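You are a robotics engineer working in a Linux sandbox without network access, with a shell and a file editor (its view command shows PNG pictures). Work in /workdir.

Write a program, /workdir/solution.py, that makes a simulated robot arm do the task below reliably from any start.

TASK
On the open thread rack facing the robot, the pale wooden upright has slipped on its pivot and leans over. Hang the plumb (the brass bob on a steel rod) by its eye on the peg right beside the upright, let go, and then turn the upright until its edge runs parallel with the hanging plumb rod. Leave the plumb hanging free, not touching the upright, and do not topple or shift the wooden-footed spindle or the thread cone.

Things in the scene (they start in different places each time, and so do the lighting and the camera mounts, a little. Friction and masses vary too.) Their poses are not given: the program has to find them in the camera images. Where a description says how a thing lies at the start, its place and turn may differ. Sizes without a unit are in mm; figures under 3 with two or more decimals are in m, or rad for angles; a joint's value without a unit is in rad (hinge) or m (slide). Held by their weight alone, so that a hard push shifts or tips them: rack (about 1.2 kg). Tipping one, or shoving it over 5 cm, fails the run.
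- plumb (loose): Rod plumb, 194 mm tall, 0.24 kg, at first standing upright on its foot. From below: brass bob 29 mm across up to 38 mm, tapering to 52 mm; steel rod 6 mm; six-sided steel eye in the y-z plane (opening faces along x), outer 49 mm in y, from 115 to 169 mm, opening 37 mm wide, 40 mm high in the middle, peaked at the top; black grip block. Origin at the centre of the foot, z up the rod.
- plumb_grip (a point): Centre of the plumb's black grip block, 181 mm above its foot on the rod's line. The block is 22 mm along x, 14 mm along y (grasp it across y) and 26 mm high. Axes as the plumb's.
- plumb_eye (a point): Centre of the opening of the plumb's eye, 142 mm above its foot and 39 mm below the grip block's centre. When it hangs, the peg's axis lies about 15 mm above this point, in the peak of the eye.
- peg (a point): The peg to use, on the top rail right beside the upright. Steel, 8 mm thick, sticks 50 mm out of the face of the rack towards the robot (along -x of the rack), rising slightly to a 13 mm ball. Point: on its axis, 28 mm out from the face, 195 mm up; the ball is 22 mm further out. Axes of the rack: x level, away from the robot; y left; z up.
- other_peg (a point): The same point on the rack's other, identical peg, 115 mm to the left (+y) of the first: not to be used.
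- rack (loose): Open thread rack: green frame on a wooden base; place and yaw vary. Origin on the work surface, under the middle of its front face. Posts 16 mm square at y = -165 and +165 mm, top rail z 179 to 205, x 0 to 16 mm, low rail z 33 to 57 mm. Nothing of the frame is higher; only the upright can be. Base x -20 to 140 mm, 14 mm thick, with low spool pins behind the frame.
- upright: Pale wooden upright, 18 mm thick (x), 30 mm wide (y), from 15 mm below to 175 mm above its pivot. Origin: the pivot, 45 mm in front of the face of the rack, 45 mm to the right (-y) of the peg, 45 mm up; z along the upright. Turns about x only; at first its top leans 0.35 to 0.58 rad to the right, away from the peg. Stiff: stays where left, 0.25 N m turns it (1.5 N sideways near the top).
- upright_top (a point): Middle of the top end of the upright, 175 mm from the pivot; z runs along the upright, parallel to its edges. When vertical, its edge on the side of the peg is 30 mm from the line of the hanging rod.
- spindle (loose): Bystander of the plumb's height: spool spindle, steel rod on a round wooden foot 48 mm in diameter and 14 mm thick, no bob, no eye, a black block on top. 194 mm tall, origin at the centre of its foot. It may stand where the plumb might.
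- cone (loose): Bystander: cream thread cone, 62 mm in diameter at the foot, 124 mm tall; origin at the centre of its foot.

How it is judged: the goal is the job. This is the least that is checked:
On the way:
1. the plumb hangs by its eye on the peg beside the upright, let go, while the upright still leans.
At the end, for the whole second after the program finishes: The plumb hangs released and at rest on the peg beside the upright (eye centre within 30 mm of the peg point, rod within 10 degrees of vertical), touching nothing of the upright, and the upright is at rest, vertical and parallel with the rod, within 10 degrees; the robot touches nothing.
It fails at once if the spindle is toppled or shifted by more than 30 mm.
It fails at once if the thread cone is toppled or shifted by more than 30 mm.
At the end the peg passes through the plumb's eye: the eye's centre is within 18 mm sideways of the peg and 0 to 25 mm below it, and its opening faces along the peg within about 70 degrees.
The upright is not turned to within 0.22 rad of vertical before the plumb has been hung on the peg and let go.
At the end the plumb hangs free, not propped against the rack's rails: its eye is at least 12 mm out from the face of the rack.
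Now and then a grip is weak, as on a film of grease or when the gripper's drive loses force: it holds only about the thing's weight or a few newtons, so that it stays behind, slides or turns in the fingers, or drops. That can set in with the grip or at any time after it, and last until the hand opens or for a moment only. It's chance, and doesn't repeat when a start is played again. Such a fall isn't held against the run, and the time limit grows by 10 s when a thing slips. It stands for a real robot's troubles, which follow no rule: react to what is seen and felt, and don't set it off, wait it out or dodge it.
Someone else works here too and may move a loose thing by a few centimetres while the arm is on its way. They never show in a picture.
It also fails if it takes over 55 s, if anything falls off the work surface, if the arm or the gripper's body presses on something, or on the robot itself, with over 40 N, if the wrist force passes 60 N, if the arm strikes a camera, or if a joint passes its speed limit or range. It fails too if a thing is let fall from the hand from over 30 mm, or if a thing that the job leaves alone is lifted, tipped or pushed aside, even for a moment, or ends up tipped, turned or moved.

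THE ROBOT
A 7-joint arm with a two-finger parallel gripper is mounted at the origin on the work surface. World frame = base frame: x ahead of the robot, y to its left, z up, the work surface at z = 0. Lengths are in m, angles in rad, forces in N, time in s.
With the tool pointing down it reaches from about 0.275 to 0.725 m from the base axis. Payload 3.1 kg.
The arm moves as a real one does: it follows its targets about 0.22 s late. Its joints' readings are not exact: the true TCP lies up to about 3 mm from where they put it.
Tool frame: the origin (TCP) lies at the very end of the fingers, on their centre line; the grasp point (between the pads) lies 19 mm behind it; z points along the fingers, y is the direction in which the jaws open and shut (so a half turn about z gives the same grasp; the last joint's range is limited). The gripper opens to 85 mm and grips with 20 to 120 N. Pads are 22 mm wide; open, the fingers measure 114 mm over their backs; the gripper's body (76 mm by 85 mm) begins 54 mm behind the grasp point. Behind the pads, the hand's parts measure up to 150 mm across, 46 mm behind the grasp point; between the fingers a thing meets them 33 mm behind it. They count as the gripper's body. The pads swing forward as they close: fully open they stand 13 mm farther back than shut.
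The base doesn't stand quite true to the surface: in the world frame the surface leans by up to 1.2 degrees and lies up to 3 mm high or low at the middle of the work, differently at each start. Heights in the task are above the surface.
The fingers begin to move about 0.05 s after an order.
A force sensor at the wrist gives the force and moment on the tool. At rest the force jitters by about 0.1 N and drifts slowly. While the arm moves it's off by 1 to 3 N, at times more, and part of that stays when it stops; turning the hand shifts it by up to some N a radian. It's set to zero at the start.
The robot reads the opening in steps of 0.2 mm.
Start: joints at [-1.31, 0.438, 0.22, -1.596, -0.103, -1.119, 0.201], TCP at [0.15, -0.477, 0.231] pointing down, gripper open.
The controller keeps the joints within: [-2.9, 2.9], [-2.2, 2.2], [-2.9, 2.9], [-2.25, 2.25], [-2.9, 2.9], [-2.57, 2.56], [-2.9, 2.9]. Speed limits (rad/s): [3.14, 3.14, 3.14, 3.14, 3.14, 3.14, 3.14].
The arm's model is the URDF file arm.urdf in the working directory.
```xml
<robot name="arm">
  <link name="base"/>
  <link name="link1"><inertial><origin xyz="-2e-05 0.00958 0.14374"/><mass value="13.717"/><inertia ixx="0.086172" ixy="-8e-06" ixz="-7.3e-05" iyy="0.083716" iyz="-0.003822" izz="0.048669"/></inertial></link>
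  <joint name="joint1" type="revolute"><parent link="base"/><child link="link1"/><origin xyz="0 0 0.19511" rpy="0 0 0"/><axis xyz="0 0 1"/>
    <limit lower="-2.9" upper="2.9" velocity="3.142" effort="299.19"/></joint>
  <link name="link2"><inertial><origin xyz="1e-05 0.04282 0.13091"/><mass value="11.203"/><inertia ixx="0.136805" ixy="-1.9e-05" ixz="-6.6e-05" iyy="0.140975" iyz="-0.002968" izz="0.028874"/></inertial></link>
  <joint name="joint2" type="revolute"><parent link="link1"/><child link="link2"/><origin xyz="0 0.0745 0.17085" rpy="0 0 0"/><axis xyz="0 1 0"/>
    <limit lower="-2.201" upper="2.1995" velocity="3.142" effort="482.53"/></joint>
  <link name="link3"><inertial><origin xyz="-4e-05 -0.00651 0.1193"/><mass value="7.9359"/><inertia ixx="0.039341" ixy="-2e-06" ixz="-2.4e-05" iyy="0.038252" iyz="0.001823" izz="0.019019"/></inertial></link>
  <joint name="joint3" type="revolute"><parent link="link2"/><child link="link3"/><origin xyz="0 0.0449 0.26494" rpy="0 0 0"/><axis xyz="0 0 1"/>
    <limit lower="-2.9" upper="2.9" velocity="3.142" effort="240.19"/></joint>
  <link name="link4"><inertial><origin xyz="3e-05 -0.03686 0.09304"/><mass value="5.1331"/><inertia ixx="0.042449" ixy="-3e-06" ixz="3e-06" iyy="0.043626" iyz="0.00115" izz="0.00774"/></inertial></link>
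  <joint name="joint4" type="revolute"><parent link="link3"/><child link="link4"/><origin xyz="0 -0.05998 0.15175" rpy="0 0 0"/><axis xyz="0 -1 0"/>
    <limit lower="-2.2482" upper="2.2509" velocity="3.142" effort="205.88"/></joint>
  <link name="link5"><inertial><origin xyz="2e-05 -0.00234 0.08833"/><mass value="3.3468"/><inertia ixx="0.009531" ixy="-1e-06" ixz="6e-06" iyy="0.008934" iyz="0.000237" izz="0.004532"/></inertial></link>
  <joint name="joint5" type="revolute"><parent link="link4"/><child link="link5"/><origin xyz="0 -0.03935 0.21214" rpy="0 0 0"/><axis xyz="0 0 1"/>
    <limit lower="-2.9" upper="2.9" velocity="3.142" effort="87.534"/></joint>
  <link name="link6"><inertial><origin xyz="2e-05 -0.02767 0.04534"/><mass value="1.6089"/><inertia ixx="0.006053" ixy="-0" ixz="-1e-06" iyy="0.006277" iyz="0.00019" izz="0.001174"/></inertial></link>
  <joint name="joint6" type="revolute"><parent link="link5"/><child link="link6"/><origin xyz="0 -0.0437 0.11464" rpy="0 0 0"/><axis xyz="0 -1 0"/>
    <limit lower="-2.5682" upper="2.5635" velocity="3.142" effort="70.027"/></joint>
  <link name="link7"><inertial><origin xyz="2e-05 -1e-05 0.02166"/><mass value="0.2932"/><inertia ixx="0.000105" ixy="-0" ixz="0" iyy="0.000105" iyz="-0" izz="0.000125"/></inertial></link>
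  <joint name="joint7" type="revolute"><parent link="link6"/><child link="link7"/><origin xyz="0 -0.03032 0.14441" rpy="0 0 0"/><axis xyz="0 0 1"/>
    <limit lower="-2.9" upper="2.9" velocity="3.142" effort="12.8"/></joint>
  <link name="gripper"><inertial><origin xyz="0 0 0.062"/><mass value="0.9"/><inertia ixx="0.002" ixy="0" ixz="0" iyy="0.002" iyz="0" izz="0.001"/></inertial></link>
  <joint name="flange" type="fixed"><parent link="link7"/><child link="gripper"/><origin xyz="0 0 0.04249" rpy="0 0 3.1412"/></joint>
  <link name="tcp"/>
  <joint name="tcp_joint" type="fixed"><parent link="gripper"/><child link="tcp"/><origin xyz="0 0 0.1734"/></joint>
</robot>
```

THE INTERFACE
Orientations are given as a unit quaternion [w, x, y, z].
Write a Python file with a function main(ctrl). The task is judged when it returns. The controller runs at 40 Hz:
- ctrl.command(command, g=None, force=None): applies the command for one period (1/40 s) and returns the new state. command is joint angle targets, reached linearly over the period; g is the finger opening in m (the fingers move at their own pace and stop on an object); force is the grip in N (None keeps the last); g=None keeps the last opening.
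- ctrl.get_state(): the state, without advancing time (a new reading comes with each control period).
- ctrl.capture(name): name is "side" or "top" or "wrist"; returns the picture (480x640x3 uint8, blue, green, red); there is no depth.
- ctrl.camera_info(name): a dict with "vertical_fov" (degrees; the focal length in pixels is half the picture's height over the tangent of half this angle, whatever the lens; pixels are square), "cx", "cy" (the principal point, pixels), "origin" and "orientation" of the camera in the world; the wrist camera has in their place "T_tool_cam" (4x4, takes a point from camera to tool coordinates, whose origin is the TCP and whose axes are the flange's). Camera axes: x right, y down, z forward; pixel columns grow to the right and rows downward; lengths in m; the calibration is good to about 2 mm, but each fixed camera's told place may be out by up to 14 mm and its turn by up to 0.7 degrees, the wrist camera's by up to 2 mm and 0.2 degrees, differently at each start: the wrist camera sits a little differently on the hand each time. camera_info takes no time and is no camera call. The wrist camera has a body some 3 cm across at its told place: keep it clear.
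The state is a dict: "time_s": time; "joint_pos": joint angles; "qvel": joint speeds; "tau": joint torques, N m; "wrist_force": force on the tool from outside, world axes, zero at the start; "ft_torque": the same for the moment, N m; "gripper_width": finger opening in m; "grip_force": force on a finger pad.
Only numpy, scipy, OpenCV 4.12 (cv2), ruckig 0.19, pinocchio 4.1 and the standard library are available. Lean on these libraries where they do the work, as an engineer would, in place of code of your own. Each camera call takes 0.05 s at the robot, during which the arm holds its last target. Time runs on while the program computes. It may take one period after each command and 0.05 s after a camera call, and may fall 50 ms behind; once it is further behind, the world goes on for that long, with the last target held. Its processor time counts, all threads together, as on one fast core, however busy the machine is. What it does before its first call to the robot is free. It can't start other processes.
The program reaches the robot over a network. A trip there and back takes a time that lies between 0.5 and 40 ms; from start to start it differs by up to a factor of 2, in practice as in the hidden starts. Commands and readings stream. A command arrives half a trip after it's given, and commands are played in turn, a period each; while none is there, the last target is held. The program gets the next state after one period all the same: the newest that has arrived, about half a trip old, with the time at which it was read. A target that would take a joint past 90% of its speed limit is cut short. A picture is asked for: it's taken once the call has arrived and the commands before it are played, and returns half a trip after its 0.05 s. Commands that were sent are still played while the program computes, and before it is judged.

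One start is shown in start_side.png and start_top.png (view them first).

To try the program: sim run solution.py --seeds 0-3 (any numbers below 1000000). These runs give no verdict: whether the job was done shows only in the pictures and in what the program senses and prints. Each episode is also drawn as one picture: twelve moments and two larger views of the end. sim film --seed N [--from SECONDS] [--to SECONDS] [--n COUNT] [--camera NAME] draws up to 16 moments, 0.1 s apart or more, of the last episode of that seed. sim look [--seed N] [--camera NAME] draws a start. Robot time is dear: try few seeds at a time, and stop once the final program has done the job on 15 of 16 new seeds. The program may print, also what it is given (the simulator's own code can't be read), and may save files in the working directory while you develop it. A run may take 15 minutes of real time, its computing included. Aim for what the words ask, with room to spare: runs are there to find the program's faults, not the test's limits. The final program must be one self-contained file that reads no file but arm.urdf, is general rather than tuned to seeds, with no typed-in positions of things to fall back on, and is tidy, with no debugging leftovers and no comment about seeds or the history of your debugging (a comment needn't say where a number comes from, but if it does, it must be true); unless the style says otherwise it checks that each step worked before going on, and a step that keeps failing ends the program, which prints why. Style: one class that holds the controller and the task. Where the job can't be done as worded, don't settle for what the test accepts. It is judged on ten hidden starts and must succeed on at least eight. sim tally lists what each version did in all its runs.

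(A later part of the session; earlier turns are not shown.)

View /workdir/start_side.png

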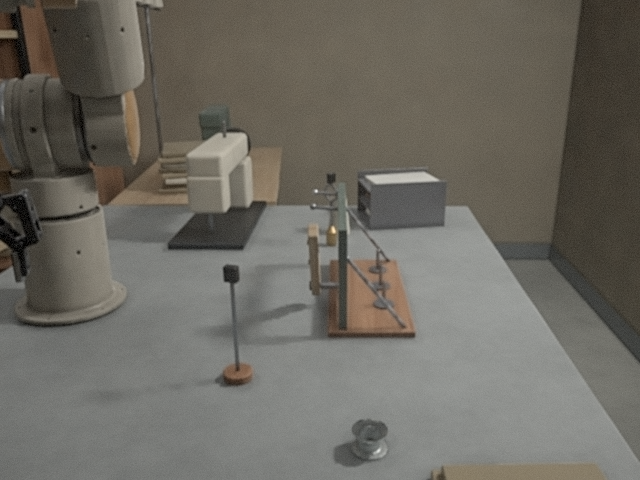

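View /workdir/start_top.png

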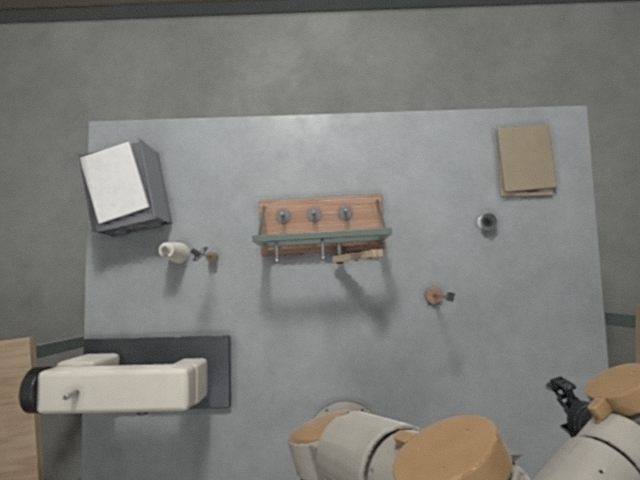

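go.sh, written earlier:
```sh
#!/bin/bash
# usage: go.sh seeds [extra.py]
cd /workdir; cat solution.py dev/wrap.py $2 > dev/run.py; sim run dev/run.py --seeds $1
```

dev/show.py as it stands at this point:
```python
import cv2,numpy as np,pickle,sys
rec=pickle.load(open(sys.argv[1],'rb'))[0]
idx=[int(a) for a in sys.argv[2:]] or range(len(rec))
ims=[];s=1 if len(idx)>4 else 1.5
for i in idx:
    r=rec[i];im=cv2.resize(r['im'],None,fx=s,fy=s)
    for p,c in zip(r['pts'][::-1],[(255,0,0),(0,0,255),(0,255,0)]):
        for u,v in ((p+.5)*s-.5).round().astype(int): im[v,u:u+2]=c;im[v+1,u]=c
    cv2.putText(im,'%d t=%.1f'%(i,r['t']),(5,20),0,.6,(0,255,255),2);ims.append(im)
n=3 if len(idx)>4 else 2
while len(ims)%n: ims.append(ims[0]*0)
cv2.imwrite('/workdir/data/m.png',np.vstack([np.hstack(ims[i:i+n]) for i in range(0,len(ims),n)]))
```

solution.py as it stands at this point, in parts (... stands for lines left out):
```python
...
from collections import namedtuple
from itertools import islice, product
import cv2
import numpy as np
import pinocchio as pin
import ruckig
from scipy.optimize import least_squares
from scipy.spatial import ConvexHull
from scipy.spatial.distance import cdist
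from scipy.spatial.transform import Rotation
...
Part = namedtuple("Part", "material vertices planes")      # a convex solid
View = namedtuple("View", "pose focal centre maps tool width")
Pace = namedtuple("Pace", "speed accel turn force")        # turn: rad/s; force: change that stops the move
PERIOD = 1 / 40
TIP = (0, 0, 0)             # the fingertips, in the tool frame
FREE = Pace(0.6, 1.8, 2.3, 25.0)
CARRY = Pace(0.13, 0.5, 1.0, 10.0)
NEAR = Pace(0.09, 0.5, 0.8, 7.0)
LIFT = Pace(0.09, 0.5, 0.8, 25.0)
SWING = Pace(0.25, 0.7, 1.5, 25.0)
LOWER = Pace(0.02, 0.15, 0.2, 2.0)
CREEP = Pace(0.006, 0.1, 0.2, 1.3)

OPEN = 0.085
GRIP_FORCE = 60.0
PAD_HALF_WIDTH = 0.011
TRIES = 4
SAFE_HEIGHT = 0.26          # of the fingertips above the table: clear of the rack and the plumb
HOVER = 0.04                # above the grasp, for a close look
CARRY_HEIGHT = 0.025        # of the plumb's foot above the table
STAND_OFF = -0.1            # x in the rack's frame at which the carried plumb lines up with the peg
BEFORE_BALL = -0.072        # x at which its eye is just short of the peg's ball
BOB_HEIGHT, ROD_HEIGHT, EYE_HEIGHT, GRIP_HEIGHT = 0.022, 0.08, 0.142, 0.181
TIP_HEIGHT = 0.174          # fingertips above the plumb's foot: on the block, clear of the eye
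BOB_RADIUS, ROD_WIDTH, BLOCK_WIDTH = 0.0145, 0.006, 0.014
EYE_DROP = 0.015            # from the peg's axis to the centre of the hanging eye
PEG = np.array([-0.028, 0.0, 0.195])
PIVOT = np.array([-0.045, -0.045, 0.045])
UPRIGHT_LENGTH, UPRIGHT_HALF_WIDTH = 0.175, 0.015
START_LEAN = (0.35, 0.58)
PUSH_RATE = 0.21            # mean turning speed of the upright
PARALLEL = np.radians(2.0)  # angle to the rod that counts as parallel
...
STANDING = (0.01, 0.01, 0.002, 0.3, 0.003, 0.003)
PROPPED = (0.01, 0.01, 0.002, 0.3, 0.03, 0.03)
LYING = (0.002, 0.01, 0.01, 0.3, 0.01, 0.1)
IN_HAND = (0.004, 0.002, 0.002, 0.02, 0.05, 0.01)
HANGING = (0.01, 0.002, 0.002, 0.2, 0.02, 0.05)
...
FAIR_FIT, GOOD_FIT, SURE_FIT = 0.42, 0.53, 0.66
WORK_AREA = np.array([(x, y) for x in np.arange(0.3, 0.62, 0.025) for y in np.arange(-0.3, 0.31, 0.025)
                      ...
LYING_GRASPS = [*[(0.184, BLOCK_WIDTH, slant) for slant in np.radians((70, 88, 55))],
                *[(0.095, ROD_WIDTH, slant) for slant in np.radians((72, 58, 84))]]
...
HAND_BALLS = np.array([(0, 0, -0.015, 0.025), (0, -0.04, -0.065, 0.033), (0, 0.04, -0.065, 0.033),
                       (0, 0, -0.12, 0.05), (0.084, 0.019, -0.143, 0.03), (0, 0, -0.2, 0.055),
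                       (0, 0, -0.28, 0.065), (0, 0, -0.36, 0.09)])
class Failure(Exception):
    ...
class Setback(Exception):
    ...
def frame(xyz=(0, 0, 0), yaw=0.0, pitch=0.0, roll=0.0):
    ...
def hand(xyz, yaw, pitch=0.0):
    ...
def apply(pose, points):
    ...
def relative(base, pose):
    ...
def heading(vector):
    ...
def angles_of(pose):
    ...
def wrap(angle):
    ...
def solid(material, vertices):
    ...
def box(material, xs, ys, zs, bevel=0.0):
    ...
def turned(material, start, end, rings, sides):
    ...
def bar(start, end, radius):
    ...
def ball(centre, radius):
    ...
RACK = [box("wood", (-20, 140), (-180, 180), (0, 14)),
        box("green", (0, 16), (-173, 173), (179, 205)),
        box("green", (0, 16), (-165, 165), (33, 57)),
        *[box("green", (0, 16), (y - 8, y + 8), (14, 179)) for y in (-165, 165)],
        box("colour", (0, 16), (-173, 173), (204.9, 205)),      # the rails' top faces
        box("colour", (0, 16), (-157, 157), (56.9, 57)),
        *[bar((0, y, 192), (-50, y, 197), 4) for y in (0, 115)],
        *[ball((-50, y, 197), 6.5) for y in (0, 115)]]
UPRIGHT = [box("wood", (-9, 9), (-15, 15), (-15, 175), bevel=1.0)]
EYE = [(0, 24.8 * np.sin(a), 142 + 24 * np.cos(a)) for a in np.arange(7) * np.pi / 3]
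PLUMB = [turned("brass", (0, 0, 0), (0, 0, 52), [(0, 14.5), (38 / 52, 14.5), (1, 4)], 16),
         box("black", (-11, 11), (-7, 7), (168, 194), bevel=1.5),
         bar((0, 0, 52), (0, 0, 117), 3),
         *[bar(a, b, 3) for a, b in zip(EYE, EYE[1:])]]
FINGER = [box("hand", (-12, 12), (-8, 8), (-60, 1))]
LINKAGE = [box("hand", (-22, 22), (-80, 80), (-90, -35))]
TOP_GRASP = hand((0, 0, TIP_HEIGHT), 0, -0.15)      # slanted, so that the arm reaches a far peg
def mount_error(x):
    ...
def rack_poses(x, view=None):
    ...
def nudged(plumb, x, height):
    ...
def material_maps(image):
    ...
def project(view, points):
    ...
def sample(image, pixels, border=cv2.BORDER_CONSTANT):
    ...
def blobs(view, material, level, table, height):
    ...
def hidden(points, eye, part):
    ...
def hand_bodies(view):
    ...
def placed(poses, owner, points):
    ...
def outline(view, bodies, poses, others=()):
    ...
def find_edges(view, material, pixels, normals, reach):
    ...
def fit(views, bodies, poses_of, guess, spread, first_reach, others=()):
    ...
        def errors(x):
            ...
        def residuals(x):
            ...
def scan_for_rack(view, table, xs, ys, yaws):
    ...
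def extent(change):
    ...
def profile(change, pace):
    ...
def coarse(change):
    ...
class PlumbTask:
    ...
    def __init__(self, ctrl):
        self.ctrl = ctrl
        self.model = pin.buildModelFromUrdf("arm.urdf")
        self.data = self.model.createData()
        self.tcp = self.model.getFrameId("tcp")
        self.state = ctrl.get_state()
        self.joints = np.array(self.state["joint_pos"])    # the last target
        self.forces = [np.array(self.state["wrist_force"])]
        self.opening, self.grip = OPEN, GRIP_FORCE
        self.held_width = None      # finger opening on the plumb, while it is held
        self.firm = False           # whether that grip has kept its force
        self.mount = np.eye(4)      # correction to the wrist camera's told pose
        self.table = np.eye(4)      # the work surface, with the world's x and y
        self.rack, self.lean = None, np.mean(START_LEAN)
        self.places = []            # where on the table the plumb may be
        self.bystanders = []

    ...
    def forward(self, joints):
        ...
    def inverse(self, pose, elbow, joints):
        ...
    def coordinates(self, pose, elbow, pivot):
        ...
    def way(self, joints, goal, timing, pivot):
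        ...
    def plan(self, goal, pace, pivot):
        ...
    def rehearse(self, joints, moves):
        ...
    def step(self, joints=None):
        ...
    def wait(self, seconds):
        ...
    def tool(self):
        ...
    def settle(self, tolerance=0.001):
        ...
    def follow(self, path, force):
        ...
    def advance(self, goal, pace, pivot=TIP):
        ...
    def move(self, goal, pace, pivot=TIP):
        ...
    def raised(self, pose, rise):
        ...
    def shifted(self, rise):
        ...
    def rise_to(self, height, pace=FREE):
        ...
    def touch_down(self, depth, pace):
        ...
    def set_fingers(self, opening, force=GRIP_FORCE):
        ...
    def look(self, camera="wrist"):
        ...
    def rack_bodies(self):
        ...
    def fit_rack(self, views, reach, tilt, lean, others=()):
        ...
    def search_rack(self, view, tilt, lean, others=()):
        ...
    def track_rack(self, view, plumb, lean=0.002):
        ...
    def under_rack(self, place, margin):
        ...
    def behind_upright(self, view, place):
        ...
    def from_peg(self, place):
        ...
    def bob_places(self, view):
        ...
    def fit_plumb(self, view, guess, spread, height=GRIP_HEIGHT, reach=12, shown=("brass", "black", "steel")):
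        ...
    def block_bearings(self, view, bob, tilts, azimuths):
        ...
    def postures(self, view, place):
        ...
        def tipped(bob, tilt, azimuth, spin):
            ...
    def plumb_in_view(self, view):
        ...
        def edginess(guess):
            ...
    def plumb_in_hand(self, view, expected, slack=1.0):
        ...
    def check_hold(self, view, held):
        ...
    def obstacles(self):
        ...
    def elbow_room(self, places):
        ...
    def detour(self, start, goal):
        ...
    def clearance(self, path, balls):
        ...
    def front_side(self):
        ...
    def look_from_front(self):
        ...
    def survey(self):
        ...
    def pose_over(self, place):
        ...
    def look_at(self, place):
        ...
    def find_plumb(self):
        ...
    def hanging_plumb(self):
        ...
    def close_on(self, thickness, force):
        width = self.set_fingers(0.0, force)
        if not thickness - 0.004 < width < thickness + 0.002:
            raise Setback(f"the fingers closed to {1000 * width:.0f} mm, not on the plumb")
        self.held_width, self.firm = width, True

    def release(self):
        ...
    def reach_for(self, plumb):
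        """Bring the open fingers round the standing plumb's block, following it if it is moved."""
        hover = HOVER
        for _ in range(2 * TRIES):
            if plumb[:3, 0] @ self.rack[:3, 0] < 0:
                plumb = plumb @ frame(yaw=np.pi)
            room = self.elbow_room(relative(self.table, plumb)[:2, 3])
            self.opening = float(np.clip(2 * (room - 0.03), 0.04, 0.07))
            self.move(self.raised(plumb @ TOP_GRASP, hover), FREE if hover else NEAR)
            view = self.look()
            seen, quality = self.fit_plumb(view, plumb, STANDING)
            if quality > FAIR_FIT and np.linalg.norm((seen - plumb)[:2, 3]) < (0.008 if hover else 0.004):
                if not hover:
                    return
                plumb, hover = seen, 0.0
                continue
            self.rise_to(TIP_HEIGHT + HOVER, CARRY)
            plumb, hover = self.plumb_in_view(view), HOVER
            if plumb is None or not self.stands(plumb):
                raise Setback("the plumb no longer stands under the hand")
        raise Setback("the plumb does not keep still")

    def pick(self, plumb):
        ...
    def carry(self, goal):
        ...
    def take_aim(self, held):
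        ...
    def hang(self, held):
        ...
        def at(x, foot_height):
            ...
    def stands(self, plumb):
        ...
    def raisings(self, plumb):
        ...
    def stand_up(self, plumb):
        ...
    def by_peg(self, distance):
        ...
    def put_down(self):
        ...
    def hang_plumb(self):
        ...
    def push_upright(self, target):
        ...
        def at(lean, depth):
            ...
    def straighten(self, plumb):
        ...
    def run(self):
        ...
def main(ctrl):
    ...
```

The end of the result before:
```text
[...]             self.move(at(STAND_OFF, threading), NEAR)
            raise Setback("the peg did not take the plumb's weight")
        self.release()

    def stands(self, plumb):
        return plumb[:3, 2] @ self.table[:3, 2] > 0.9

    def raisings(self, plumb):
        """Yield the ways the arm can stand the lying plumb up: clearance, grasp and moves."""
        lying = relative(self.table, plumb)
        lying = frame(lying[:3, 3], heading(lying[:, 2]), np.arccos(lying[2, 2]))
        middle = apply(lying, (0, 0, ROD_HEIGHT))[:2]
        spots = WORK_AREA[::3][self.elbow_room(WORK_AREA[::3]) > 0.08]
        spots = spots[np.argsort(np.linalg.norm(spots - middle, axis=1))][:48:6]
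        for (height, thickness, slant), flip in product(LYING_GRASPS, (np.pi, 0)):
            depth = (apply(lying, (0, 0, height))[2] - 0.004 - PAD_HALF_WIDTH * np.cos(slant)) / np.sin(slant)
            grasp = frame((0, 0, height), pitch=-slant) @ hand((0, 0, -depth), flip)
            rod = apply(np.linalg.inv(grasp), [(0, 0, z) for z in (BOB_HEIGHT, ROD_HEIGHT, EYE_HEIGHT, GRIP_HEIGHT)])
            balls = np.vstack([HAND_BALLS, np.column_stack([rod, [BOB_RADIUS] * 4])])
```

```bash
cd /workdir && md5sum solution.py && sim run solution.py --seeds 100-103 2>&1
```

```text
cbc36024fe2f07ae01b0827020dbb74b  solution.py
seed 100: ran (33.72 s, 0.8 s of it while the program computed)
  peaks (forces smoothed over 0.04 s; joint_speed as a share of its limit): {'wrist_N': 4.14, 'joint_speed': 0.73}
  printed:
    The upright leans 26.5 degrees from the rod.
    The upright leans 0.4 degrees from the rod.
    Done: the plumb hangs on the peg and the upright is parallel with it.
seed 101: ran (33.12 s, 0.94 s of it while the program computed)
  peaks (forces smoothed over 0.04 s; joint_speed as a share of its limit): {'wrist_N': 4.88, 'joint_speed': 0.7}
  printed:
    The upright leans 26.0 degrees from the rod.
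    The upright leans 0.7 degrees from the rod.
    Done: the plumb hangs on the peg and the upright is parallel with it.
seed 102: ran (35.77 s, 1.05 s of it while the program computed)
  peaks (forces smoothed over 0.04 s; joint_speed as a share of its limit): {'wrist_N': 5.55, 'joint_speed': 0.69}; upsets: ['plumb was moved 26 mm at 9.3 s']
  printed:
    The upright leans 29.3 degrees from the rod.
    The upright leans 1.0 degrees from the rod.
    Done: the plumb hangs on the peg and the upright is parallel with it.
seed 103: ran (34.91 s, 1.09 s of it while the program computed)
  peaks (forces smoothed over 0.04 s; joint_speed as a share of its limit): {'wrist_N': 6.22, 'joint_speed': 0.67}; upsets: ['plumb was moved 18 mm at 9.1 s']
  printed:
    The upright leans 29.0 degrees from the rod.
    The upright leans 0.3 degrees from the rod.
    Done: the plumb hangs on the peg and the upright is parallel with it.
seed 100 drawn, picture: /workdir/pics/film_42_100.png
seed 101 drawn, picture: /workdir/pics/film_42_101.png
seed 102 drawn, picture: /workdir/pics/film_42_102.png
seed 103 drawn, picture: /workdir/pics/film_42_103.png
4 run
```

```bash
cd /workdir && cat > dev/ends.py <<'EOF'
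import cv2,numpy as np,sys,glob
ims=[]
for s in sys.argv[1:]:
    im=cv2.imread(sorted(glob.glob('/workdir/pics/film_*_%s.png'%s))[-1])
    w=im[675:1125,0:600].copy();side=cv2.resize(im[500:650,975:1175],(600,450),interpolation=cv2.INTER_CUBIC)
    cv2.putText(w,s,(500,30),0,1,(0,255,255),2);ims.append(np.vstack([w,side]))
cv2.imwrite('/workdir/data/m.png',cv2.resize(np.hstack(ims),None,fx=.8,fy=.8,interpolation=cv2.INTER_AREA))
EOF
python3 dev/ends.py 100 101 102 103
```

View /workdir/data/m.png

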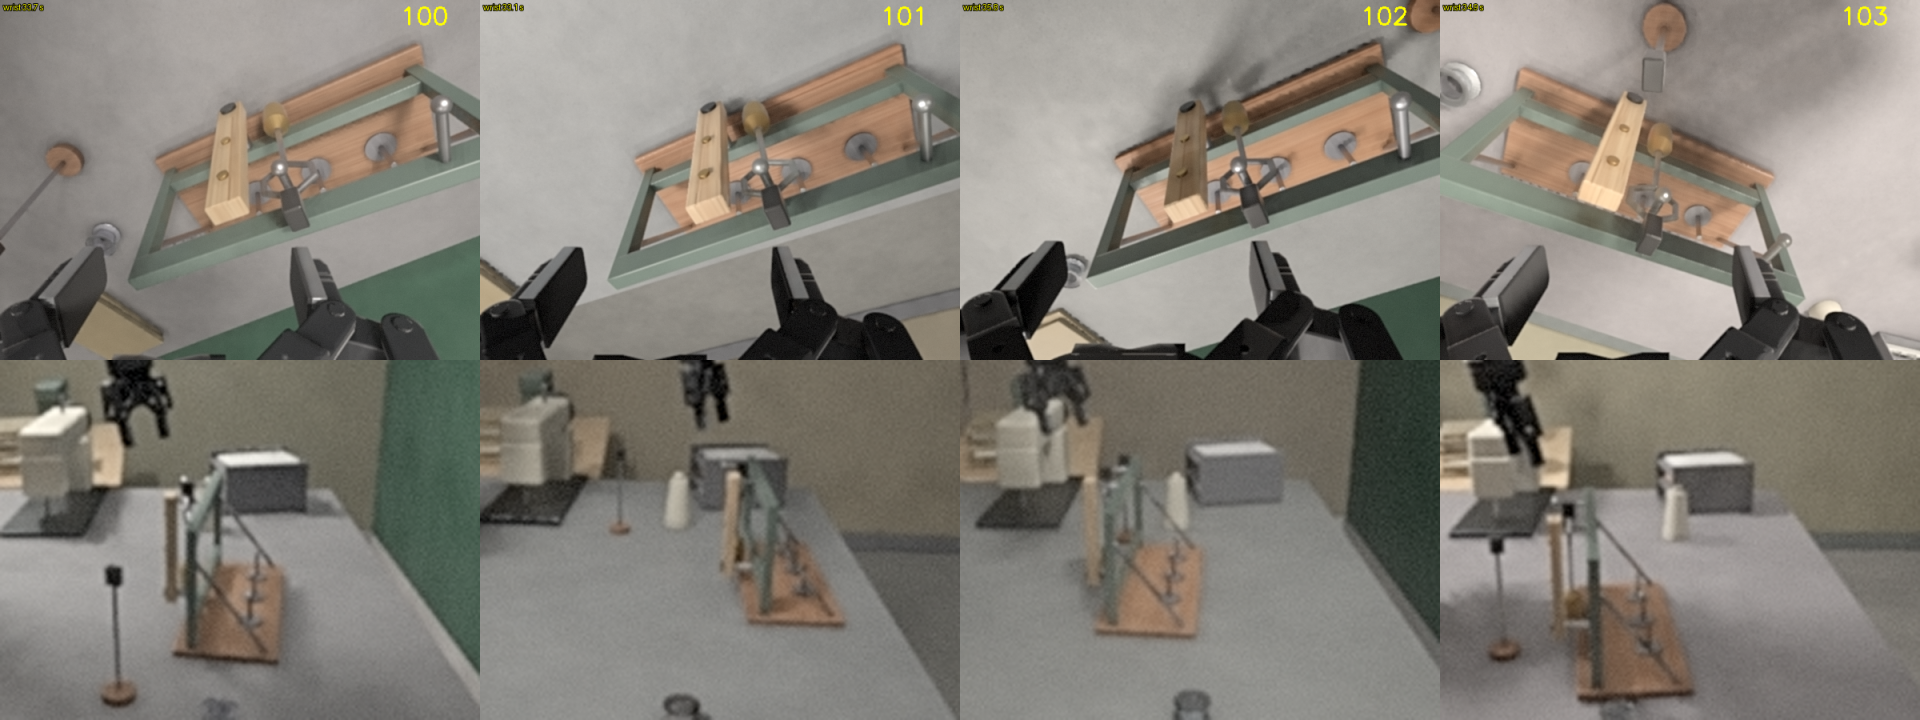

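```bash
cd /workdir && sim run solution.py --seeds 104-107 2>&1 | grep -v drawn; python3 dev/ends.py 104 105 106 107
```

View /workdir/data/m.png

```text
seed 104: ran (41.63 s, 1.02 s of it while the program computed)
  peaks (forces smoothed over 0.04 s; joint_speed as a share of its limit): {'wrist_N': 9.55, 'joint_speed': 0.73}
  printed:
    Setback: the grip has lost its force.
    The upright leans 28.7 degrees from the rod.
    The upright leans 0.4 degrees from the rod.
    Done: the plumb hangs on the peg and the upright is parallel with it.
seed 105: ran (36.12 s, 0.9 s of it while the program computed)
  peaks (forces smoothed over 0.04 s; joint_speed as a share of its limit): {'wrist_N': 12.1, 'joint_speed': 0.68}; upsets: ['plumb was moved 29 mm at 10.3 s']
  printed:
    The upright leans 30.2 degrees from the rod.
    The upright leans 0.1 degrees from the rod.
    Done: the plumb hangs on the peg and the upright is parallel with it.
seed 106: ran (33.56 s, 1.07 s of it while the program computed)
  peaks (forces smoothed over 0.04 s; joint_speed as a share of its limit): {'wrist_N': 5.39, 'joint_speed': 0.72}
  printed:
    The upright leans 29.0 degrees from the rod.
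    The upright leans 0.3 degrees from the rod.
    Done: the plumb hangs on the peg and the upright is parallel with it.
seed 107: ran (32.31 s, 0.89 s of it while the program computed)
  peaks (forces smoothed over 0.04 s; joint_speed as a share of its limit): {'wrist_N': 5.93, 'joint_speed': 0.72}
  printed:
    The upright leans 32.0 degrees from the rod.
    The upright leans 0.3 degrees from the rod.
    Done: the plumb hangs on the peg and the upright is parallel with it.
4 run
```

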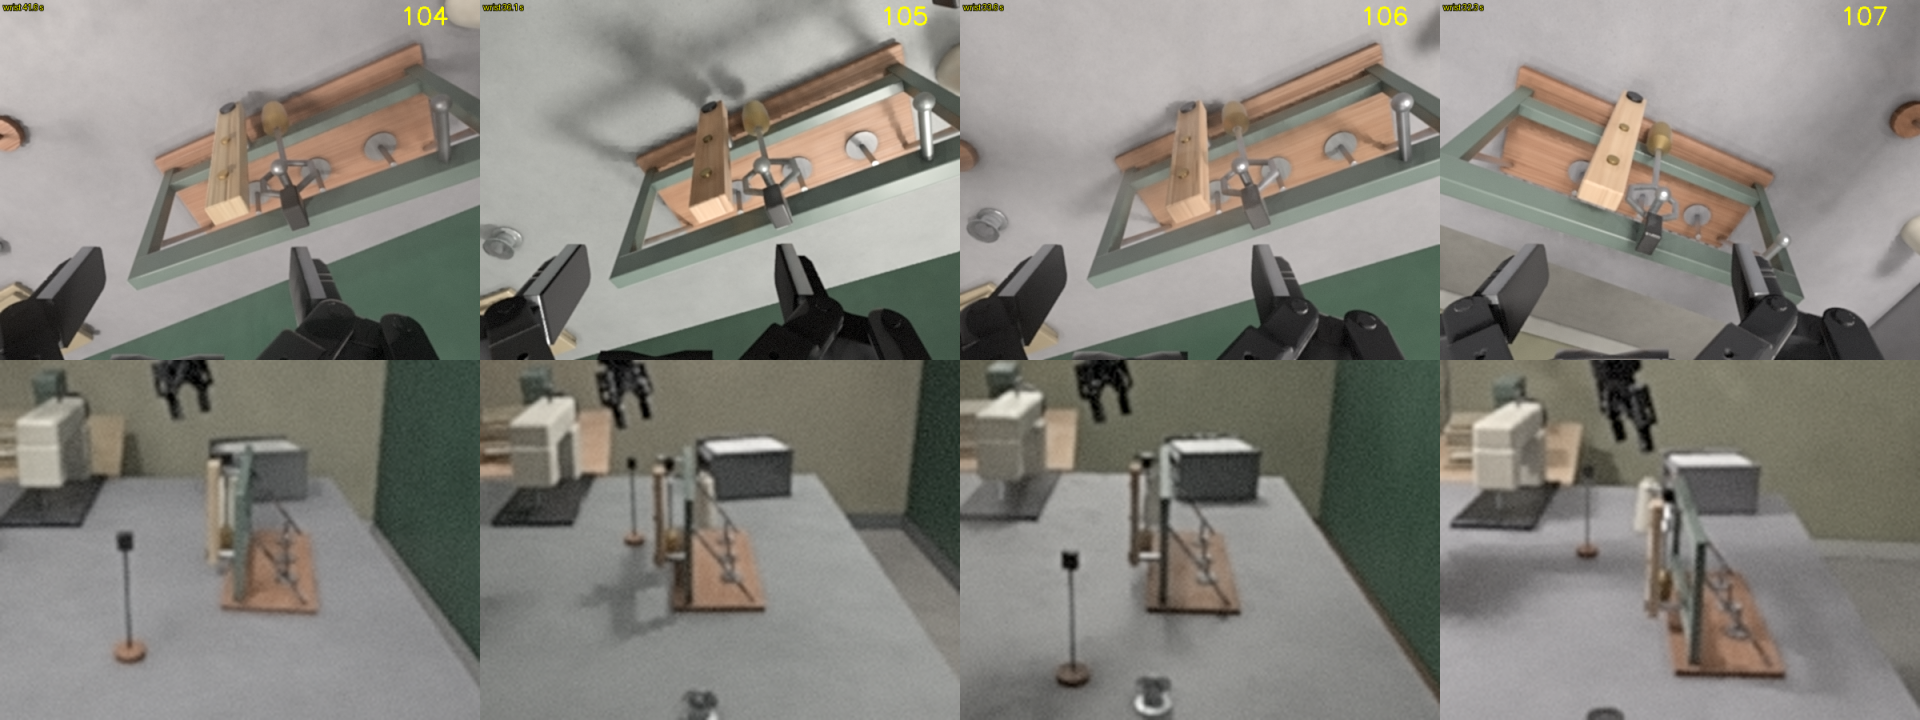

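```bash
cd /workdir && sim film --seed 105 --from 9.6 --to 15.6 --n 16 --camera wrist | tee /tmp/f; cp $(awk '{print $2}' /tmp/f) data/m2.png; sim run solution.py --seeds 108-111 2>&1 | grep -v drawn; python3 dev/ends.py 108 109 110 111
```

View /workdir/data/m2.png

View /workdir/data/m.png

```text
picture: /workdir/pics/part_4_105.png
seed 108: ran (46.0 s, 0.96 s of it while the program computed)
  peaks (forces smoothed over 0.04 s; joint_speed as a share of its limit): {'wrist_N': 45.57, 'joint_speed': 0.72}; upsets: ['plumb was moved 27 mm at 9.2 s']
  printed:
    Setback: the grip has lost its force.
    The upright leans 30.8 degrees from the rod.
    The upright leans 0.2 degrees from the rod.
    Done: the plumb hangs on the peg and the upright is parallel with it.
seed 109: ran (33.92 s, 0.95 s of it while the program computed)
  peaks (forces smoothed over 0.04 s; joint_speed as a share of its limit): {'wrist_N': 4.13, 'joint_speed': 0.72}
  printed:
    The upright leans 30.0 degrees from the rod.
    The upright leans 0.8 degrees from the rod.
    Done: the plumb hangs on the peg and the upright is parallel with it.
seed 110: ran (32.92 s, 0.88 s of it while the program computed)
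  peaks (forces smoothed over 0.04 s; joint_speed as a share of its limit): {'wrist_N': 5.22, 'joint_speed': 0.73}
  printed:
    The upright leans 26.5 degrees from the rod.
    The upright leans 0.6 degrees from the rod.
    Done: the plumb hangs on the peg and the upright is parallel with it.
seed 111: ran (34.66 s, 0.94 s of it while the program computed)
  peaks (forces smoothed over 0.04 s; joint_speed as a share of its limit): {'wrist_N': 4.94, 'joint_speed': 0.7}
  printed:
    The upright leans 21.0 degrees from the rod.
    The upright leans 0.1 degrees from the rod.
    Done: the plumb hangs on the peg and the upright is parallel with it.
4 run
```

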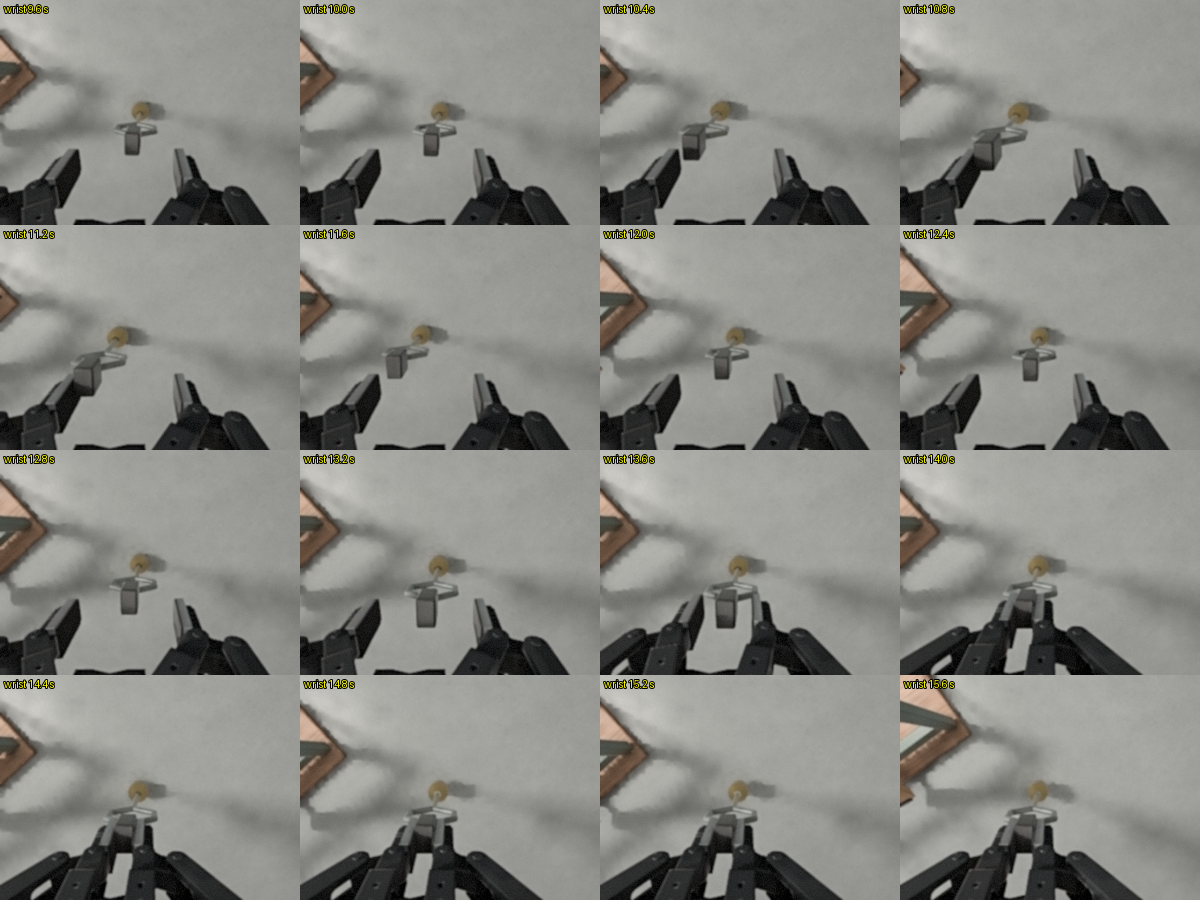

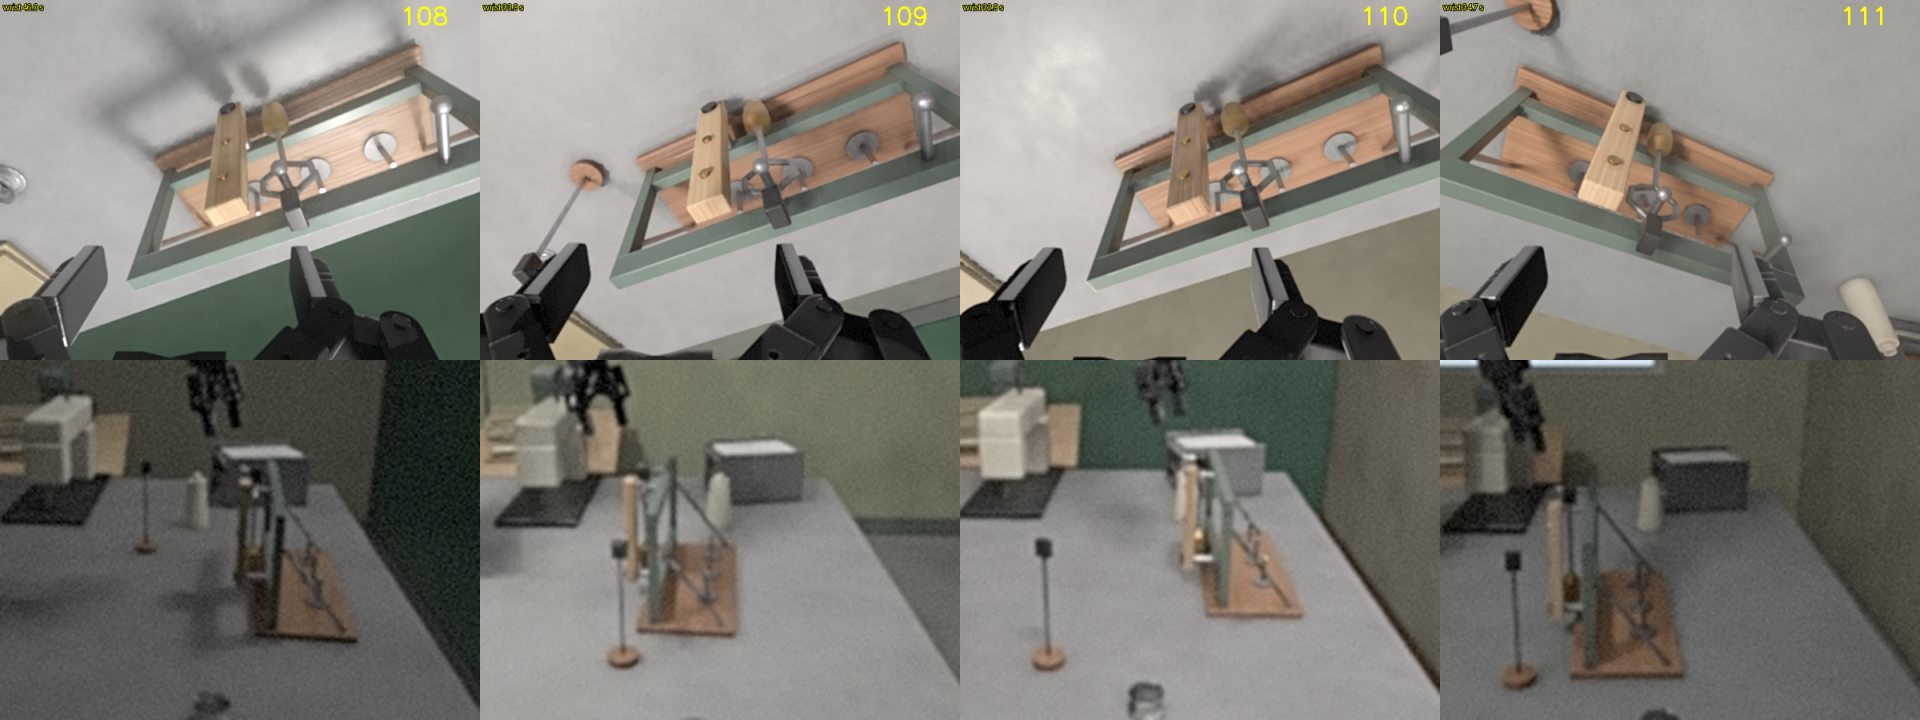

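```bash
cd /workdir && sim film --seed 108 --from 13 --to 25 --n 16 --camera wrist | tee /tmp/f; cp $(awk '{print $2}' /tmp/f) data/m2.png; sed -n '/def follow/,/def set_fingers/p;/def by_peg/,/def hang_plumb/p' solution.py; cat dev/forces.py
```

View /workdir/data/m2.png

```text
picture: /workdir/pics/part_5_108.png
    def follow(self, path, force):
        """Play joint targets. Returns False, having stopped, if the wrist force changes by that much."""
        rest = np.mean(self.forces, axis=0)
        for joints in path:
            self.step(joints)
            if np.linalg.norm(np.mean(self.forces[-3:], axis=0) - rest) > force:
                self.step(np.array(self.state["joint_pos"]))
                return False
        return True

    def advance(self, goal, pace, pivot=TIP):
        return self.follow(self.plan(goal, pace, pivot), pace.force)

    def move(self, goal, pace, pivot=TIP):
        if not self.advance(goal, pace, pivot):
            raise Setback("the hand met something on its way")

    def raised(self, pose, rise):
        return frame(rise * self.table[:3, 2]) @ pose

    def shifted(self, rise):
        """The present target, raised along the surface's normal."""
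        return self.raised(self.forward(self.joints), rise)

    def rise_to(self, height, pace=FREE):
        rise = height - relative(self.table, self.forward(self.joints))[2, 3]
        if rise > 0.002:
            self.move(self.shifted(rise), pace)

    def touch_down(self, depth, pace):
        """Lower the hand until its load is borne. Returns whether it was, within that depth."""
        self.settle()
        self.wait(0.1)
        goal, laden = self.shifted(-depth), np.mean(self.forces, axis=0)[2]
        for _ in range(TRIES):
            path = self.plan(goal, pace, TIP)
            arrived = self.follow([*path, *[path[-1]] * 10], pace.force)
            self.wait(0.1)
            if np.mean(self.forces[-4:], axis=0)[2] - laden > 1.2:
                return True
            if arrived:
                break
        return False

    def set_fingers(self, opening, force=GRIP_FORCE):
    def by_peg(self, distance):
        return self.from_peg(relative(self.table, self.tool())[:2, 3]) < distance

    def put_down(self):
        """After a setback, lower the plumb onto the peg or the table if it is still held, and let go."""
        try:
            if self.held_width is not None:
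                height = relative(self.table, self.forward(self.joints))[2, 3]
                threaded = self.by_peg(0.017)
                if self.by_peg(0.055) and not threaded and height > TIP_HEIGHT + 0.01:
                    out = STAND_OFF - relative(self.rack, self.forward(self.joints))[0, 3]
                    self.move(frame(out * self.rack[:3, 0]) @ self.forward(self.joints), NEAR)
                self.touch_down(0.02 if threaded else np.clip(height - 0.008, 0, 0.065), LOWER)
        except Setback as reason:
            print(f"While putting it down, {reason}.")
        self.release()

    def hang_plumb(self):
import sys,pickle,numpy as np
sys.path.insert(0,'/workdir');import pinocchio as pin
M=pin.buildModelFromUrdf('/workdir/arm.urdf');D=M.createData();F=M.getFrameId('tcp')
def fk(q):
    pin.framesForwardKinematics(M,D,np.asarray(q));return D.oMf[F].translation.copy()*1000
log=pickle.load(open(sys.argv[1],'rb'))[1];a,b,n=float(sys.argv[2]),float(sys.argv[3]),int(sys.argv[4])
np.set_printoptions(suppress=True)
for q,g,s in [l for l in log if a<=l[2]['time_s']<=b][::n]:
    print('%.2f'%s['time_s'],fk(q).round(1),fk(s['joint_pos']).round(1),s['wrist_force'].round(1),s['ft_torque'].round(2),'w%.1f g%.0f'%(s['gripper_width']*1000,s['grip_force']))
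```

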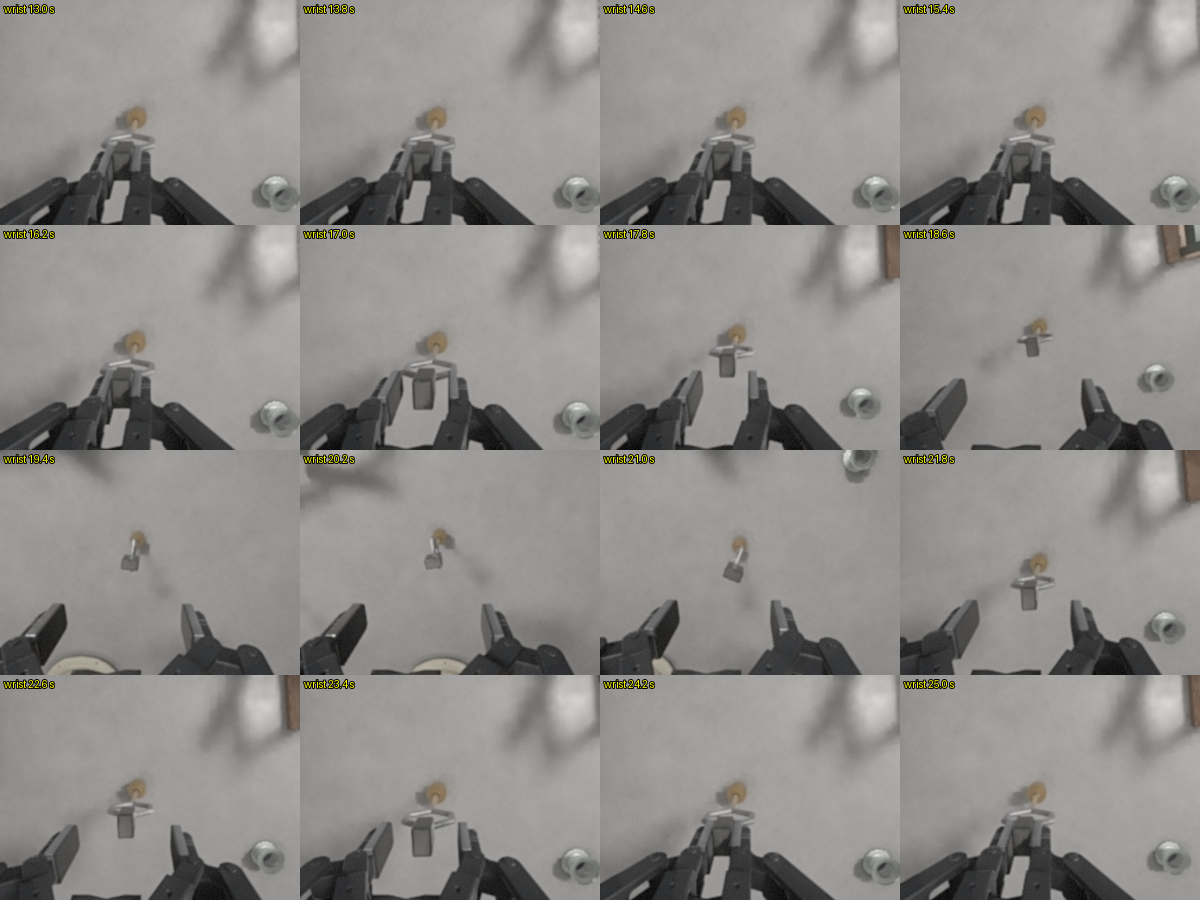

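```bash
cd /workdir && cp solution.py dev/solution_v12.py && python3 - <<'EOF'
s = open('solution.py').read()
def rep(a, b, n=1):
    global s
    assert s.count(a) == n, (a, s.count(a))
    s = s.replace(a, b)
rep("LOWER = Pace(0.02, 0.15, 0.2, 2.0)","LOWER = Pace(0.011, 0.1, 0.2, 2.0)")
rep('''        self.mount = np.eye(4)  ''','''        self.grasp_height = None    # of the fingertips above the table, when they closed on it
        self.mount = np.eye(4)  ''')
rep('''    def rise_to(self, height, pace=FREE):
        rise = height - relative(self.table, self.forward(self.joints))[2, 3]
''','''    def height(self):
        """Of the present target above the table."""
        return relative(self.table, self.forward(self.joints))[2, 3]

    def rise_to(self, height, pace=FREE):
        rise = height - self.height()
''')
rep("self.held_width, self.firm = width, True","self.held_width, self.firm, self.grasp_height = width, True, self.height()")
rep("np.clip(2 * (room - 0.03), 0.04, 0.07)","np.clip(2 * (room - 0.03), 0.04, OPEN)")
a=s.index("    def put_down(self):");b=s.index("    def hang_plumb(self):")
s=s[:a]+'''    def put_down(self):
        """After a setback, lower the plumb onto the peg or the table if it is still held, and let go.

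        The hand goes no lower than where it grasped, for a weak grip slides down the block unfelt.
        """
        lifted = 0.0 if self.held_width is None else self.height() - self.grasp_height
        try:
            if lifted > 0.001:
                threaded = self.by_peg(0.017)
                if self.by_peg(0.055) and not threaded and lifted > 0.01:
                    out = STAND_OFF - relative(self.rack, self.forward(self.joints))[0, 3]
                    self.move(frame(out * self.rack[:3, 0]) @ self.forward(self.joints), NEAR)
                self.touch_down(0.02 if threaded else min(lifted, 0.065), LOWER)
        except Setback as reason:
            print(f"While putting it down, {reason}.")
        self.release()

'''+s[b:]
open('solution.py','w').write(s)
EOF
cat > dev/w1.py <<'EOF'

VERBOSE=False
# false "grip lost" readings while the grip is in fact firm: once 8 mm into the lift, once mid-carry
_cmd=_Proxy.command;_st={'n':0,'task':None}
def _c(s,q,g=None,force=None):
    st=_cmd(s,q,g,force);t=_st['task']
    if t is not None and t.held_width is not None and t.firm:
        up=t.height()-t.grasp_height;p=relative(t.rack,t.tool())[:3,3]
        if (_st['n']==0 and up>0.008) or (_st['n']==1 and abs(p[1])<.06):
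            _st['n']+=1;print('inject at',round(st['time_s'],2));st=dict(st,grip_force=0.)
    return st
_Proxy.command=_c
_pick=PlumbTask.pick
def _p(self,plumb): _st['task']=self;return _pick(self,plumb)
PlumbTask.pick=_p
EOF
dev/go.sh 108 dev/w1.py 2>&1 | grep -v "^      \|File"
```

```text
seed 108: ran (54.44 s, 1.24 s of it while the program computed)
  peaks (forces smoothed over 0.04 s; joint_speed as a share of its limit): {'wrist_N': 5.94, 'joint_speed': 0.72}; upsets: ['plumb was moved 27 mm at 9.3 s']
  printed:
    Traceback (most recent call last):
    RuntimeError: stop
    inject at 13.3
    Setback: the grip has lost its force.
    inject at 26.21
    Setback: the grip has lost its force.
    The upright leans 30.6 degrees from the rod.
    end 53.0083
    /workdir/data/run_21067934.pkl
seed 108 drawn, picture: /workdir/pics/film_51_108.png
1 run
```

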